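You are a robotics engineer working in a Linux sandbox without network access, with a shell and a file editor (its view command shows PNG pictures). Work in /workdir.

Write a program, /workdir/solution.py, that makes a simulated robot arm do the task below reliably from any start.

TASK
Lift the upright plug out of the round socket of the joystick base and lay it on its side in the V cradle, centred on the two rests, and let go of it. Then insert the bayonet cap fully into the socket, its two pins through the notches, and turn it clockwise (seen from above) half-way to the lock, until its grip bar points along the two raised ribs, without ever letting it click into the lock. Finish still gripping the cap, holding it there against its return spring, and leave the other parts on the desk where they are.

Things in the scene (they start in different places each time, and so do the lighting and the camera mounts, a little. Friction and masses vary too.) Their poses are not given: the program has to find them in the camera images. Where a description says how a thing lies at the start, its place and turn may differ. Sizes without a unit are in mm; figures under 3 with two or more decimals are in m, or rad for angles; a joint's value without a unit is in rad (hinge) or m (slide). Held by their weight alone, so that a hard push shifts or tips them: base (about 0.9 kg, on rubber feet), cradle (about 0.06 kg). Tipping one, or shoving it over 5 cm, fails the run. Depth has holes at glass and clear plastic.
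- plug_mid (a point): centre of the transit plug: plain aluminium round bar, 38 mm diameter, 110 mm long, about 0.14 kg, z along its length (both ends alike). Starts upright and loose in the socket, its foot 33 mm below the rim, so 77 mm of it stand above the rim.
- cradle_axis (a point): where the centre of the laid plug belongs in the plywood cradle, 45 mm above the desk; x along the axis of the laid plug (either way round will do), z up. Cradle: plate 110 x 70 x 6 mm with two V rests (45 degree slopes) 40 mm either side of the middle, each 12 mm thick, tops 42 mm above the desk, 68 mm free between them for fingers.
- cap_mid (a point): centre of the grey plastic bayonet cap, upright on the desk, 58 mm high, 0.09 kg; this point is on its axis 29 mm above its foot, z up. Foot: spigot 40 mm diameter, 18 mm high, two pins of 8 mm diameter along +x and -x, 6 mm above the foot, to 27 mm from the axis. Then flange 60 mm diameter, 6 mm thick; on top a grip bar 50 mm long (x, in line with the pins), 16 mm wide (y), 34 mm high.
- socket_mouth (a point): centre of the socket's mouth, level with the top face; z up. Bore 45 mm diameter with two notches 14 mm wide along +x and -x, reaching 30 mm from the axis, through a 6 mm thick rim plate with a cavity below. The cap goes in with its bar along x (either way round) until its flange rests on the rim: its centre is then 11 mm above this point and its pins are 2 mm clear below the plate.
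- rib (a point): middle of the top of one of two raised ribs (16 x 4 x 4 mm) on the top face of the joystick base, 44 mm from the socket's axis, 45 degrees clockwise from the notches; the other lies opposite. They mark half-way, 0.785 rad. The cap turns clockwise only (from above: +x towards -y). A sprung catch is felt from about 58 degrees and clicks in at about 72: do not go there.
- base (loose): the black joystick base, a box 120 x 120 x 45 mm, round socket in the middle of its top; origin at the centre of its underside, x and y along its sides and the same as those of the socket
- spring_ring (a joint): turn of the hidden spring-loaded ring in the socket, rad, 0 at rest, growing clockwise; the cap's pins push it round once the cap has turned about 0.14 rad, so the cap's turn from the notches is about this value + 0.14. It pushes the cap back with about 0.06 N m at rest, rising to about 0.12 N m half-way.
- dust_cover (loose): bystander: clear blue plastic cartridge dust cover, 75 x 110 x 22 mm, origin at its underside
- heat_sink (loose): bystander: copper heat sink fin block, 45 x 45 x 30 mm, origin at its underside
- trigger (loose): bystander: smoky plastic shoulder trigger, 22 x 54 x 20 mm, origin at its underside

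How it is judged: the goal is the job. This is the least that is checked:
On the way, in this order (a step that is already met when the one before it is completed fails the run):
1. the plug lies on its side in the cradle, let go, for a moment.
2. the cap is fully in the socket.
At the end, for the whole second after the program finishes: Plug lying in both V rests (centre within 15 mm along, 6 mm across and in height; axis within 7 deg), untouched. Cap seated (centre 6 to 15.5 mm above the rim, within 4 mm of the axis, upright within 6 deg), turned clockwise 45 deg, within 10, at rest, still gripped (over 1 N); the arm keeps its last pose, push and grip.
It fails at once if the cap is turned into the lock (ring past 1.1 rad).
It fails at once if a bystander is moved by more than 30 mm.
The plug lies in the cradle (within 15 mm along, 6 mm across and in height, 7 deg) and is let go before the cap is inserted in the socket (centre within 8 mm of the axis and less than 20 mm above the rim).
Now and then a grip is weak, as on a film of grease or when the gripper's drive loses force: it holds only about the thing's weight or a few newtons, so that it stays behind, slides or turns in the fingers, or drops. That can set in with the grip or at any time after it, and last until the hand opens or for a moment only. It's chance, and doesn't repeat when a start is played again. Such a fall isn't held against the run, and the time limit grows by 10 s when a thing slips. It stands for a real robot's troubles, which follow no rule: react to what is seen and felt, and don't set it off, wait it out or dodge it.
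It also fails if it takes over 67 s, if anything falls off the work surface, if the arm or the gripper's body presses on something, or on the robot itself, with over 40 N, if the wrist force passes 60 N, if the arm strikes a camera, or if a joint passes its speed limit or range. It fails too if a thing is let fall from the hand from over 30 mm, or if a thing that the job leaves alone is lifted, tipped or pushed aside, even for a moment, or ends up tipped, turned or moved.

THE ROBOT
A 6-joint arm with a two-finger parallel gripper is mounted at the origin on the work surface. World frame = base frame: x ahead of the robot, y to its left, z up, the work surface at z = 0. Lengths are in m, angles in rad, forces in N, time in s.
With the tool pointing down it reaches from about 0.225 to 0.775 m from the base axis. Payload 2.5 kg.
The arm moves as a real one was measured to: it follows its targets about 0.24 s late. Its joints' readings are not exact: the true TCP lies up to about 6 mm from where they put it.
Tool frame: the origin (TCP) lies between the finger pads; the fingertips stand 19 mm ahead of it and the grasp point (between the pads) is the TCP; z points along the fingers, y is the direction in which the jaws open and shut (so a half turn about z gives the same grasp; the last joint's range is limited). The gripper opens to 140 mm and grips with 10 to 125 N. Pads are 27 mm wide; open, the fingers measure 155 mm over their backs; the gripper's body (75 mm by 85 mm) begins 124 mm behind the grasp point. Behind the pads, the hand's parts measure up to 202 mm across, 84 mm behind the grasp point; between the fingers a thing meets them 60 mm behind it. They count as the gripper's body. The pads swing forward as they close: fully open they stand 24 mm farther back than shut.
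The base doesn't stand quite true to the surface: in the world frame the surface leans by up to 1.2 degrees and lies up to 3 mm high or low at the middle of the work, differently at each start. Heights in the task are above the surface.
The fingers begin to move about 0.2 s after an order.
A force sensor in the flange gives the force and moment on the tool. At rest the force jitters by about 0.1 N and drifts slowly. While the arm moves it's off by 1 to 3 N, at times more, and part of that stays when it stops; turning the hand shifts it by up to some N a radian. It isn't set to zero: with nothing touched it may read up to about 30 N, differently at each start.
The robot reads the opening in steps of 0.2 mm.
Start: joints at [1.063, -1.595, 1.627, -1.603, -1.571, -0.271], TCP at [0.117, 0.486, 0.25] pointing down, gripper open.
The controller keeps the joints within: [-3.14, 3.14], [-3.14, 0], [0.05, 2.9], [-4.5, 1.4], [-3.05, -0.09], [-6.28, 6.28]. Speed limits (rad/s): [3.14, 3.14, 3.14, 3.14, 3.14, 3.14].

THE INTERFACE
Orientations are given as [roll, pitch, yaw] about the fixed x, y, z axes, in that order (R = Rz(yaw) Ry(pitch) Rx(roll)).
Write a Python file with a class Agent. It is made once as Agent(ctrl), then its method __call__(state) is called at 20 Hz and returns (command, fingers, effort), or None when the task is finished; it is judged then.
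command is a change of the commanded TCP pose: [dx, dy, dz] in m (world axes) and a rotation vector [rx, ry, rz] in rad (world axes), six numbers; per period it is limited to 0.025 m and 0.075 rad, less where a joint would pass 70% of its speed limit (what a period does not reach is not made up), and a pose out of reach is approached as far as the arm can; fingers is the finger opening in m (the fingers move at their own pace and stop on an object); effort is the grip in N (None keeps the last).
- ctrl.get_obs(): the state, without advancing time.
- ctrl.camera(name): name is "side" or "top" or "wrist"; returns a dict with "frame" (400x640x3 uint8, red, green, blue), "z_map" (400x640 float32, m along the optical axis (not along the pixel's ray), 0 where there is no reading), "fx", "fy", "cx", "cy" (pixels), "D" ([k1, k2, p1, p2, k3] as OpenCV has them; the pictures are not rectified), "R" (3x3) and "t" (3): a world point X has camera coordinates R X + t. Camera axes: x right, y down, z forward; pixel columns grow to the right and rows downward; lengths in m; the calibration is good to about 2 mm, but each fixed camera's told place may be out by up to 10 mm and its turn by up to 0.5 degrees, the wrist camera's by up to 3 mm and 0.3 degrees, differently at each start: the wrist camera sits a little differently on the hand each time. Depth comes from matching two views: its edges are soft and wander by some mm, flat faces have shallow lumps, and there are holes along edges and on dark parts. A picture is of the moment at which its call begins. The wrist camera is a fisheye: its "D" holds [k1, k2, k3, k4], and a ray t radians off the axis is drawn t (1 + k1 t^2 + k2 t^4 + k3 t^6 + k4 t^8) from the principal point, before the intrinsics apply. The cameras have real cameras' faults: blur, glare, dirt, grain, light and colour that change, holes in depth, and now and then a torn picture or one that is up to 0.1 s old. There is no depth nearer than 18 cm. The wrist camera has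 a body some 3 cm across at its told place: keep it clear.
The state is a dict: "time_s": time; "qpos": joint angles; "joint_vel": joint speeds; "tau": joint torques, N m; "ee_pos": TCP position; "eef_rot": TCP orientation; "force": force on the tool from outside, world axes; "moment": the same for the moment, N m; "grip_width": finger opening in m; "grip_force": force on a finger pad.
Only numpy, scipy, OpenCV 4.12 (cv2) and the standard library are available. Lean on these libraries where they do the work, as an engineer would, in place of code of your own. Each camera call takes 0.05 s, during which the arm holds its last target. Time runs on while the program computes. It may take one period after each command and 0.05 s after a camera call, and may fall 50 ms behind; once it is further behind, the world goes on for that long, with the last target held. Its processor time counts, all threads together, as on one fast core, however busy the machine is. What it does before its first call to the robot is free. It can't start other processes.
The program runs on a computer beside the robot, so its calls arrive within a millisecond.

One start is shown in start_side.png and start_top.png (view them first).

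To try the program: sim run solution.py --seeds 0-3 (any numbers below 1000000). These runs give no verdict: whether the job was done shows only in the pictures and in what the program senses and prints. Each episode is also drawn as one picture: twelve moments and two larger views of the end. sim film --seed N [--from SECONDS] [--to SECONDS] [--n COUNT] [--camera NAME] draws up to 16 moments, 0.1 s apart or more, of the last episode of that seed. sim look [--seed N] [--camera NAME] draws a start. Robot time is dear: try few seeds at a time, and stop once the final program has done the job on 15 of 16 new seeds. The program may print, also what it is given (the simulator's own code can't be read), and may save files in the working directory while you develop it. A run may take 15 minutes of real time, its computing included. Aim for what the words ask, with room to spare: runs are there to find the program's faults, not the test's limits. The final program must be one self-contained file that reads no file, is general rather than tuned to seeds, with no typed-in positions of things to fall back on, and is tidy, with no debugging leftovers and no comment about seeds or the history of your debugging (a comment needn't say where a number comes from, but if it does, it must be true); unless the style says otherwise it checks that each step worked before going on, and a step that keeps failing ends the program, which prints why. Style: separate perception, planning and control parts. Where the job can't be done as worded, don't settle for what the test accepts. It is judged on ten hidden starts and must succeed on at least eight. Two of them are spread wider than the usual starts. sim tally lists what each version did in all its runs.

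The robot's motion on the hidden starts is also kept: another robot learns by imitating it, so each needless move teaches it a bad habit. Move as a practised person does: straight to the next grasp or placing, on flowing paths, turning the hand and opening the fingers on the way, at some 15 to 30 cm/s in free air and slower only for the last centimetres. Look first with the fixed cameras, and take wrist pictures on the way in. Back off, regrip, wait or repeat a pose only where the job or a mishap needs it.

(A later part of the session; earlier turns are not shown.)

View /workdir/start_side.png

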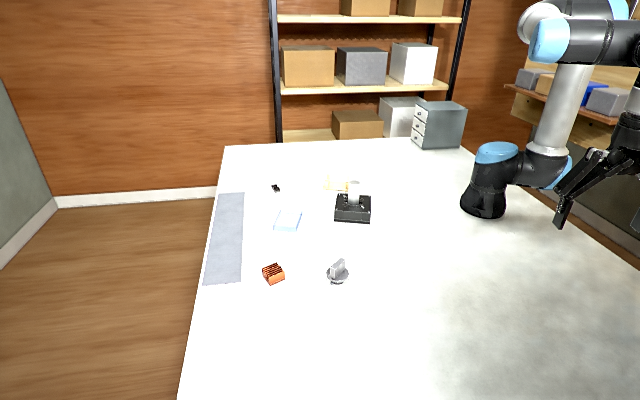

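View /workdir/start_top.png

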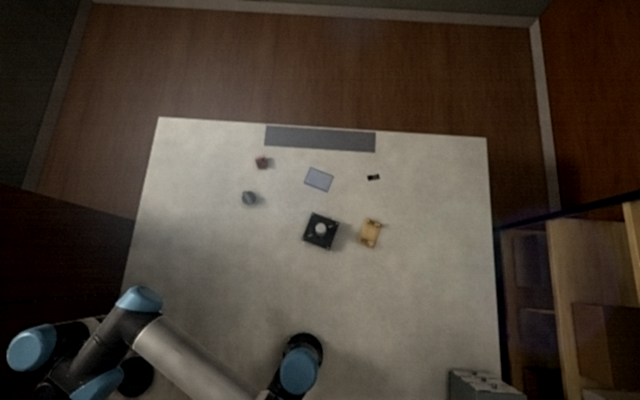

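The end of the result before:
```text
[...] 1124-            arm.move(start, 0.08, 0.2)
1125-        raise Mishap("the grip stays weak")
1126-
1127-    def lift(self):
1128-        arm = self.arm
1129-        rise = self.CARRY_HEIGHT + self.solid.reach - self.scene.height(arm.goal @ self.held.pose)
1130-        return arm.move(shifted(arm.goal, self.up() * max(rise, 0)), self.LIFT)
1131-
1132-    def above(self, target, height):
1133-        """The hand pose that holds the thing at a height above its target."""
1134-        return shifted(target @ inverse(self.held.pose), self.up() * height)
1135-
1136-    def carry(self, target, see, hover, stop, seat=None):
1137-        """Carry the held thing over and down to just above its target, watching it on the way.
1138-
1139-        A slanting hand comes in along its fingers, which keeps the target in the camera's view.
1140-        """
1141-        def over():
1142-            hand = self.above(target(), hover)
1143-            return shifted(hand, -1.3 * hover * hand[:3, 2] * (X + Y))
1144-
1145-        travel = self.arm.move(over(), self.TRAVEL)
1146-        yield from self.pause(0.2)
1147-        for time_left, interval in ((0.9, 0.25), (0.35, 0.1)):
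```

```bash
cd /workdir && ls -t pics | head -40; ls -lt data | head -12; cat dev/lg.py | head -70; tail -60 dev/faulty.py
```

```text
film_62_115.png
film_62_114.png
film_62_113.png
film_62_112.png
film_58_111.png
film_58_110.png
film_58_109.png
film_58_108.png
film_54_107.png
film_54_106.png
film_54_105.png
film_54_104.png
film_50_103.png
film_50_102.png
film_50_101.png
film_50_100.png
film_46_21.png
film_46_20.png
film_46_19.png
a.png
film_43_22.png
film_43_21.png
film_43_20.png
film_43_19.png
film_39_10.png
film_39_9.png
film_39_8.png
film_36_18.png
film_36_17.png
film_34_18.png
film_34_17.png
film_34_16.png
film_34_15.png
b.png
film_30_18.png
film_30_17.png
film_30_16.png
film_30_15.png
part_1_11.png
film_26_14.png
total 123132
drwxr-xr-x 2 agent agent     4096 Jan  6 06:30 r_5585
drwxr-xr-x 2 agent agent     4096 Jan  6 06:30 r_3840
drwxr-xr-x 2 agent agent     4096 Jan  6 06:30 r_2465
drwxr-xr-x 2 agent agent     4096 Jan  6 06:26 r_1908
drwxr-xr-x 2 agent agent     4096 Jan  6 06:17 r_2447
drwxr-xr-x 2 agent agent     4096 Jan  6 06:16 r_302
drwxr-xr-x 2 agent agent     4096 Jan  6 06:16 r_2030
drwxr-xr-x 2 agent agent     4096 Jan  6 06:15 r_6220
drwxr-xr-x 2 agent agent     4096 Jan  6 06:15 r_2781
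drwxr-xr-x 2 agent agent     4096 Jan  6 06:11 r_3179
drwxr-xr-x 2 agent agent     4096 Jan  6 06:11 r_677
import sys,time,pickle,glob; sys.path.insert(0,'/workdir')
from solution import *
np.set_printoptions(precision=1,suppress=True,linewidth=200)
def show(T): return np.r_[T[:3,3]*1000,np.degrees([T[0,2],T[1,2],np.arctan2(T[1,0],T[0,0])])]
def H(st): return pose(st['ee_pos'],Rotation.from_euler('xyz',st['eef_rot']).as_rotvec())
def load(r): return pickle.load(open(f'/workdir/data/r_{r}/log.pkl','rb'))
def pics(r):
    out=[]
    for f in sorted(glob.glob(f'/workdir/data/r_{r}/p*.pkl')):
        n,st,d=pickle.load(open(f,'rb')); d['frame']=cv2.imdecode(d['frame'],1); d['z_map']=cv2.imdecode(d['z_map'],-1).astype(np.float32)/1e4; out.append((n,st,d))
    return out
if __name__=='__main__':
    cmd,r=sys.argv[1:3]; a,b=(map(float,sys.argv[3:5]) if len(sys.argv)>4 else (0,999)); d=load(r)
    if cmd=='fits':
        for t,n,T,s,c,g in sorted(d['fits'],key=lambda f:(f[1],f[0])):
            if a<=t<=b: print('%.2f'%t,n,show(T),s,'%.2f'%c,'' if g else 'REJ')
    if cmd=='log':
        for l in d['log']:
            if a<=l['time_s']<=b: print('%.2f'%l['time_s'],l['ee_pos']*1000,(l['target'][:3,3]-l['ee_pos'])*1000,'yaw %.1f'%np.degrees(l['eef_rot'][2]),l['force'],'mz %.3f w %.1f g %.1f cpu %.0f'%(l['moment'][2],l['grip_width']*1000,l['grip_force'],l['cpu']*1000))
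    if cmd=='pics':
        from util import cloud
        P=[p for p in pics(r) if a<=p[1]['time_s']<=b]; P=[P[i] for i in np.unique(np.linspace(0,len(P)-1,12).round().astype(int))]; ims=[]
        for n,st,c in P:
            h=cloud(c,n=='wrist')[...,2]
            im=cv2.applyColorMap(np.clip((h+.01)/.14*255,0,255).astype(np.uint8),cv2.COLORMAP_TURBO); im[c['z_map']==0]=0
            f=c['frame'][:,:,::-1].astype(float); f=np.clip(f*130/f[130:280,240:400].mean()*.8,0,255).astype(np.uint8)
            x=np.hstack([cv2.resize(x[130:280,240:400],None,fx=1.7,fy=1.9,interpolation=cv2.INTER_CUBIC) for x in(f,im)])
            cv2.putText(x,'%.2f'%st['time_s'],(5,15),0,.5,(0,0,255)); ims.append(x)
        while len(ims)%3: ims.append(ims[0]*0)
        cv2.imwrite('/workdir/pics/a.png',np.vstack([np.hstack(ims[i:i+3]) for i in range(0,len(ims),3)]))
    if cmd=='plot':
        L=d['log']; t=np.array([l['time_s'] for l in L]); p=np.array([l['ee_pos'] for l in L]); im=np.full((800,1600,3),255,np.uint8)
        v=np.linalg.norm(np.gradient(p,t,axis=0),axis=1); F=np.array([l['force'] for l in L]); F-=F[0]
        w=np.r_[0,[np.linalg.norm(turn_between(H(x),H(y)))/(y['time_s']-x['time_s']) for x,y in zip(L,L[1:])]]
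        X=t/t[-1]*1590
        for k in range(int(t[-1])+1): cv2.line(im,(int(k/t[-1]*1590),0),(int(k/t[-1]*1590),800),(230,)*3); cv2.putText(im,str(k),(int(k/t[-1]*1590),795),0,.4,0)
        for y in range(0,800,100): cv2.line(im,(0,y),(1600,y),(200,)*3)
        for y,c in((400-v*1000,(0,0,0)),(400-p[:,2]*1000,(255,0,0)),(400-w*200,(0,160,0)),(400-np.array([l['grip_width'] for l in L])*1000,(200,0,200)),(650-F[:,0]*10,(0,0,255)),(650-F[:,1]*10,(0,180,0)),(650-F[:,2]*10,(255,0,0))):
            cv2.polylines(im,[np.c_[X,y].astype(np.int32)],False,c,1,cv2.LINE_AA)
        cv2.imwrite('/workdir/pics/b.png',im)

    def __call__(self, state):
        job = self.job
        job.arm.read(state)
        alarm = job.alarm()
        try:
            if alarm:
                self.steps.throw(alarm)
            else:
                next(self.steps)
        except StopIteration:
            return None
        except GiveUp as reason:
            job.say(f"stopping: {reason}")
            return None
        return job.arm.command()


import pickle, time as _t
_A=Agent; _add=Track.add; FITS=[]; NOW=[0]
def add(s,fit,support):
    g=_add(s,fit,support); T=fit.pose
    name=[k.name for k,v in JOB[0].scene.things.items() if v is s] or ['held']
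    FITS.append((NOW[0],name,T.copy(),fit.support,fit.conflict,g)); return g
Track.add=add; JOB=[None]
class Spy:
    def __init__(s,c): s.c=c; s.pics=[]
    def get_obs(s): return s.c.get_obs()
    def camera(s,n):
        st=s.c.get_obs(); d=s.c.camera(n); s.pics.append((n,st,d)); NOW[0]=st['time_s']; return d
class Agent(_A):
    def __init__(s,c):
        s.spy=Spy(c); super().__init__(s.spy); s.log=[]; JOB[0]=s.job
    def __call__(s,st):
        t=_t.process_time()
        try: r=super().__call__(st)
        except Exception:
            import traceback; traceback.print_exc(file=__import__('sys').stdout); r=None
        if r is not None and 'FAULT' in globals(): r=FAULT(s,st,r)
        s.log.append(dict(st,target=s.job.arm.target.copy(),cmd=r,cpu=_t.process_time()-t))
        if r is None:
            for n in('wrist','side','top'): s.spy.camera(n)
            fn='/workdir/data/r_%d'%(abs(s.log[0]['force'][0])*1000)
            import os,glob; os.makedirs(fn,exist_ok=True)
            for f in glob.glob(fn+'/*'): os.remove(f)
            pickle.dump(dict(log=s.log,fits=FITS),open(fn+'/log.pkl','wb')); print(fn)
            for i,(n,st,d) in enumerate(s.spy.pics):
                d=dict(d,frame=cv2.imencode('.jpg',d['frame'],[1,97])[1],z_map=cv2.imencode('.png',np.clip(d['z_map']*1e4,0,65535).astype(np.uint16))[1])
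                pickle.dump((n,st,d),open(fn+'/p%03d.pkl'%i,'wb'))
        return r
SALT=3; T=lambda j:True; FAULTS=[('plugdrop',PLUG,T,0.9,2.4,.3,.01)]

_F={}
def FAULT(a,st,r):
    j=a.job; t=st['time_s']
    if 'rng' not in _F: _F['rng']=np.random.default_rng(int(abs(st['force'][0])*1000)+SALT)
    for key,solid,trig,lo,hi,dur,slack in FAULTS:
        if key not in _F and j.held and j.solid is solid and trig(j): _F[key]=t+_F['rng'].uniform(lo,hi); print('  fault',key,'at %.2f'%_F[key])
        if key in _F and _F[key]<=t<_F[key]+dur and r[1]==0: r=(r[0],j.grip.width+slack,r[2])
    return r
```

View /workdir/pics/film_46_19.png

View /workdir/pics/film_46_20.png

View /workdir/pics/film_46_21.png

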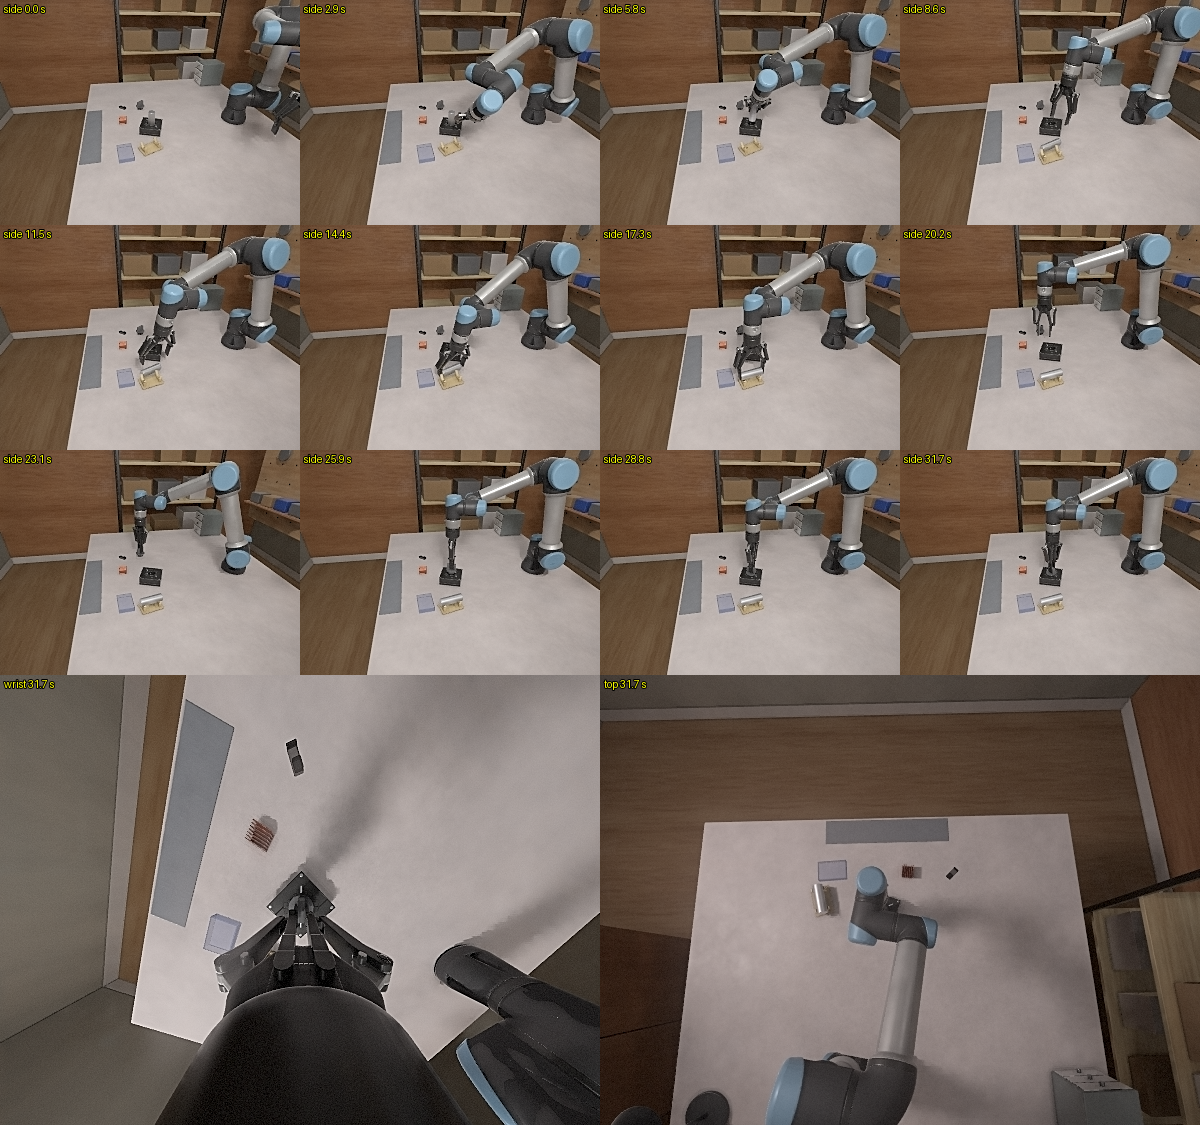

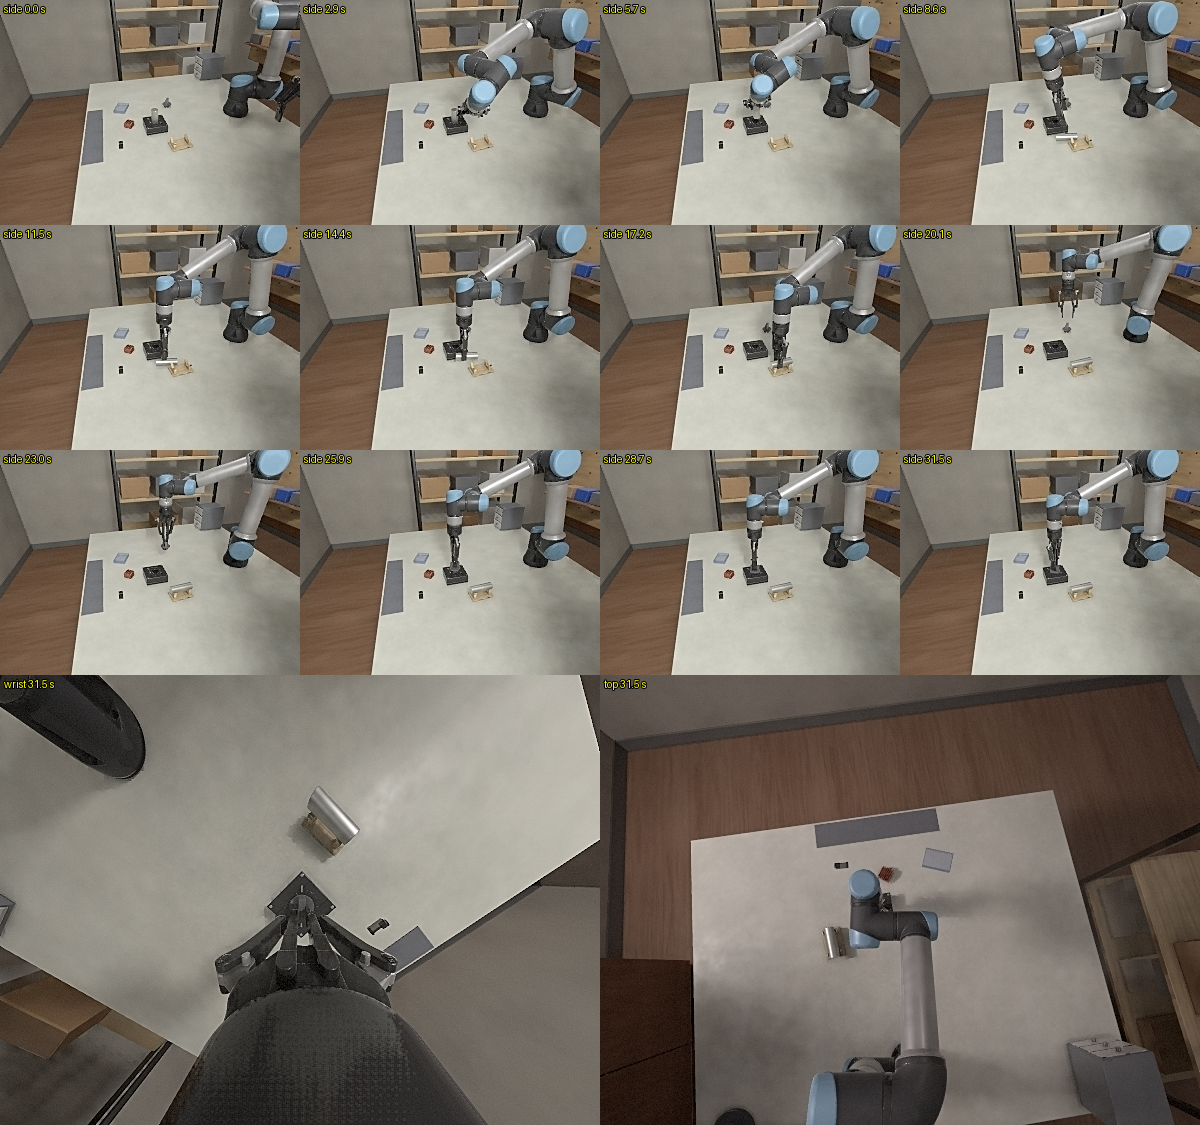

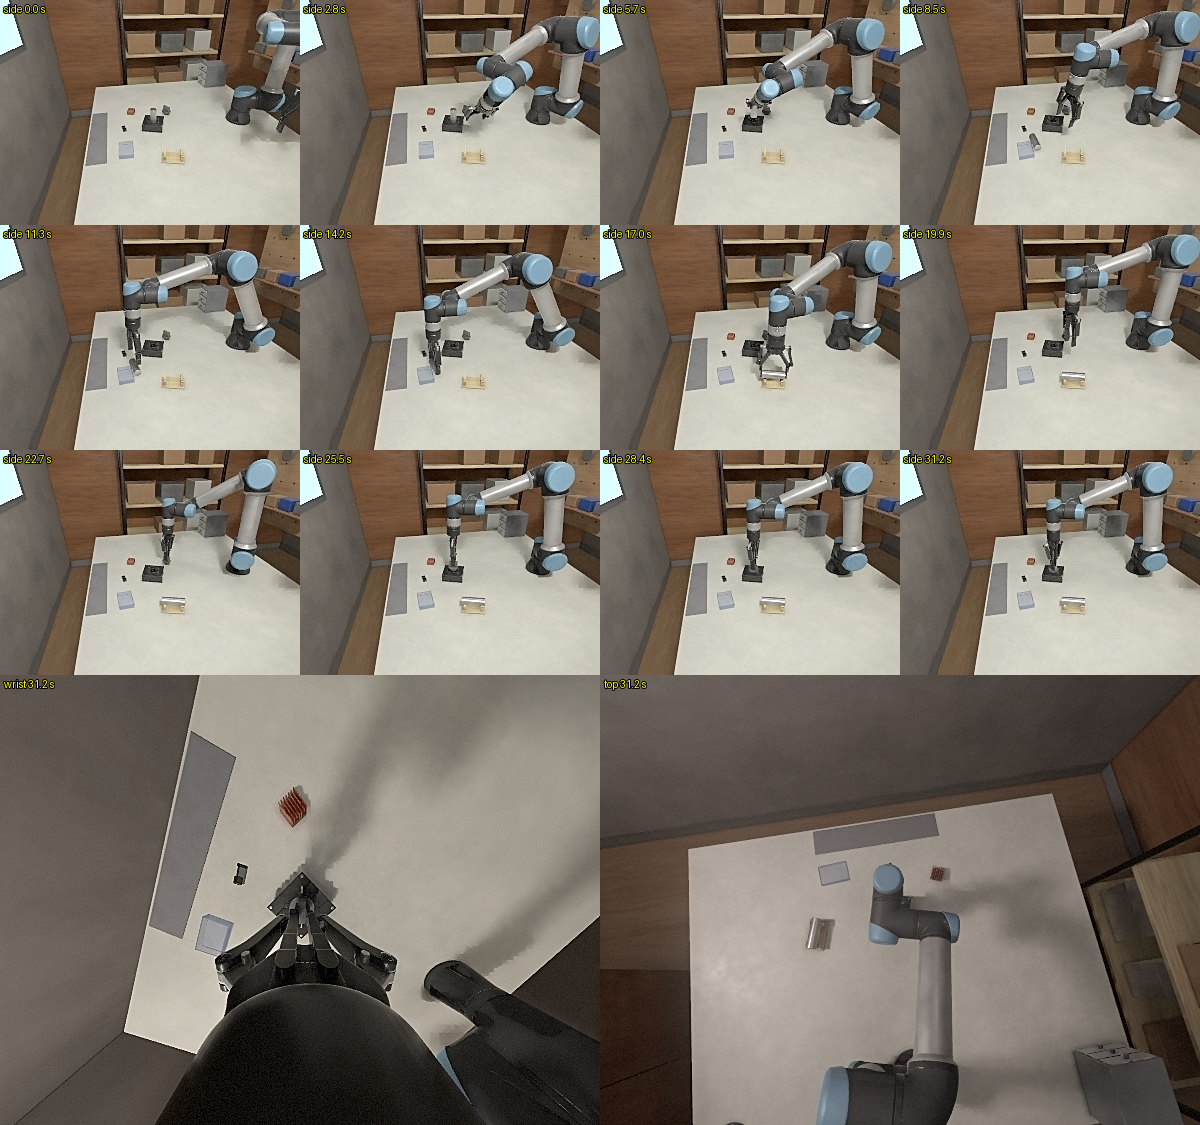

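```bash
cd /workdir && sim film --seed 21 --from 6.5 --to 15.5 --n 16 --camera side
```

```text
picture: /workdir/pics/part_2_21.png
```

View /workdir/pics/part_2_21.png

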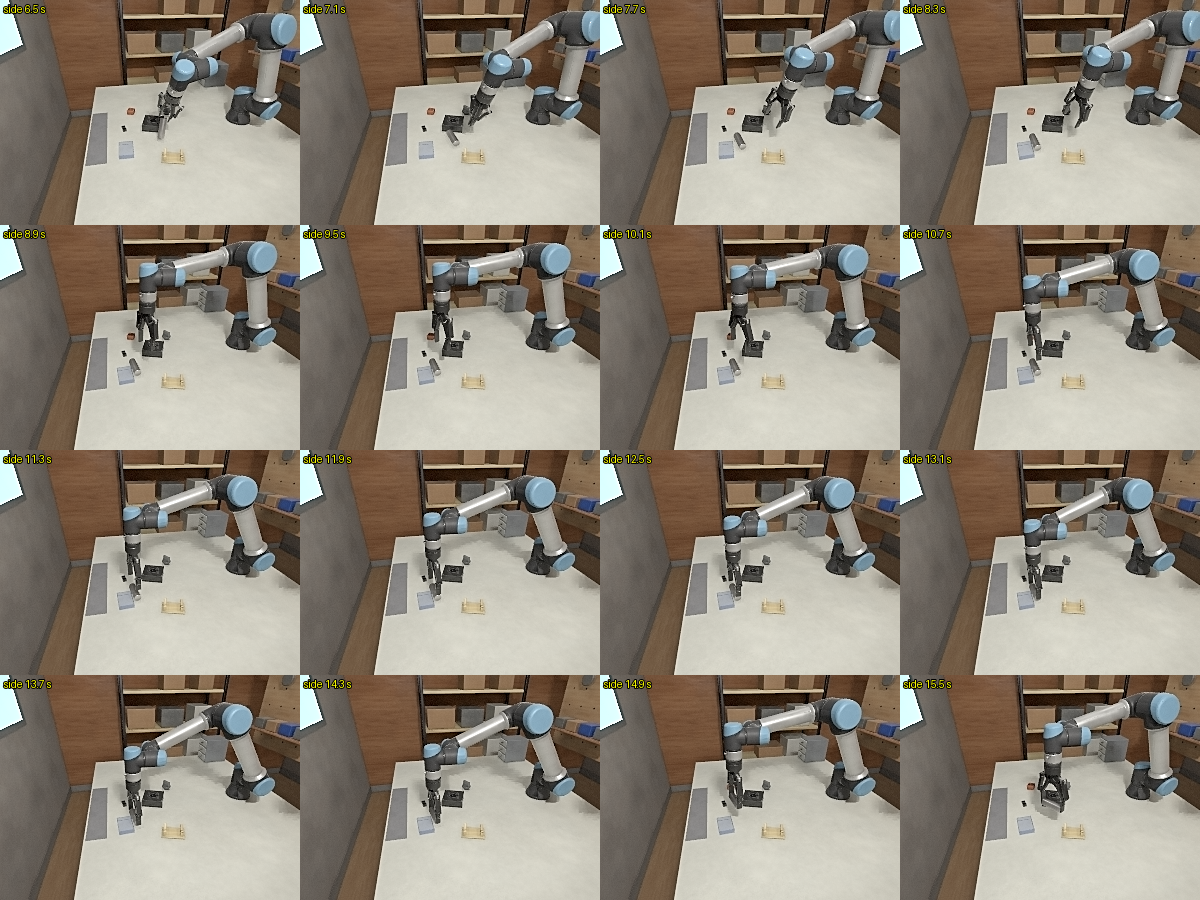

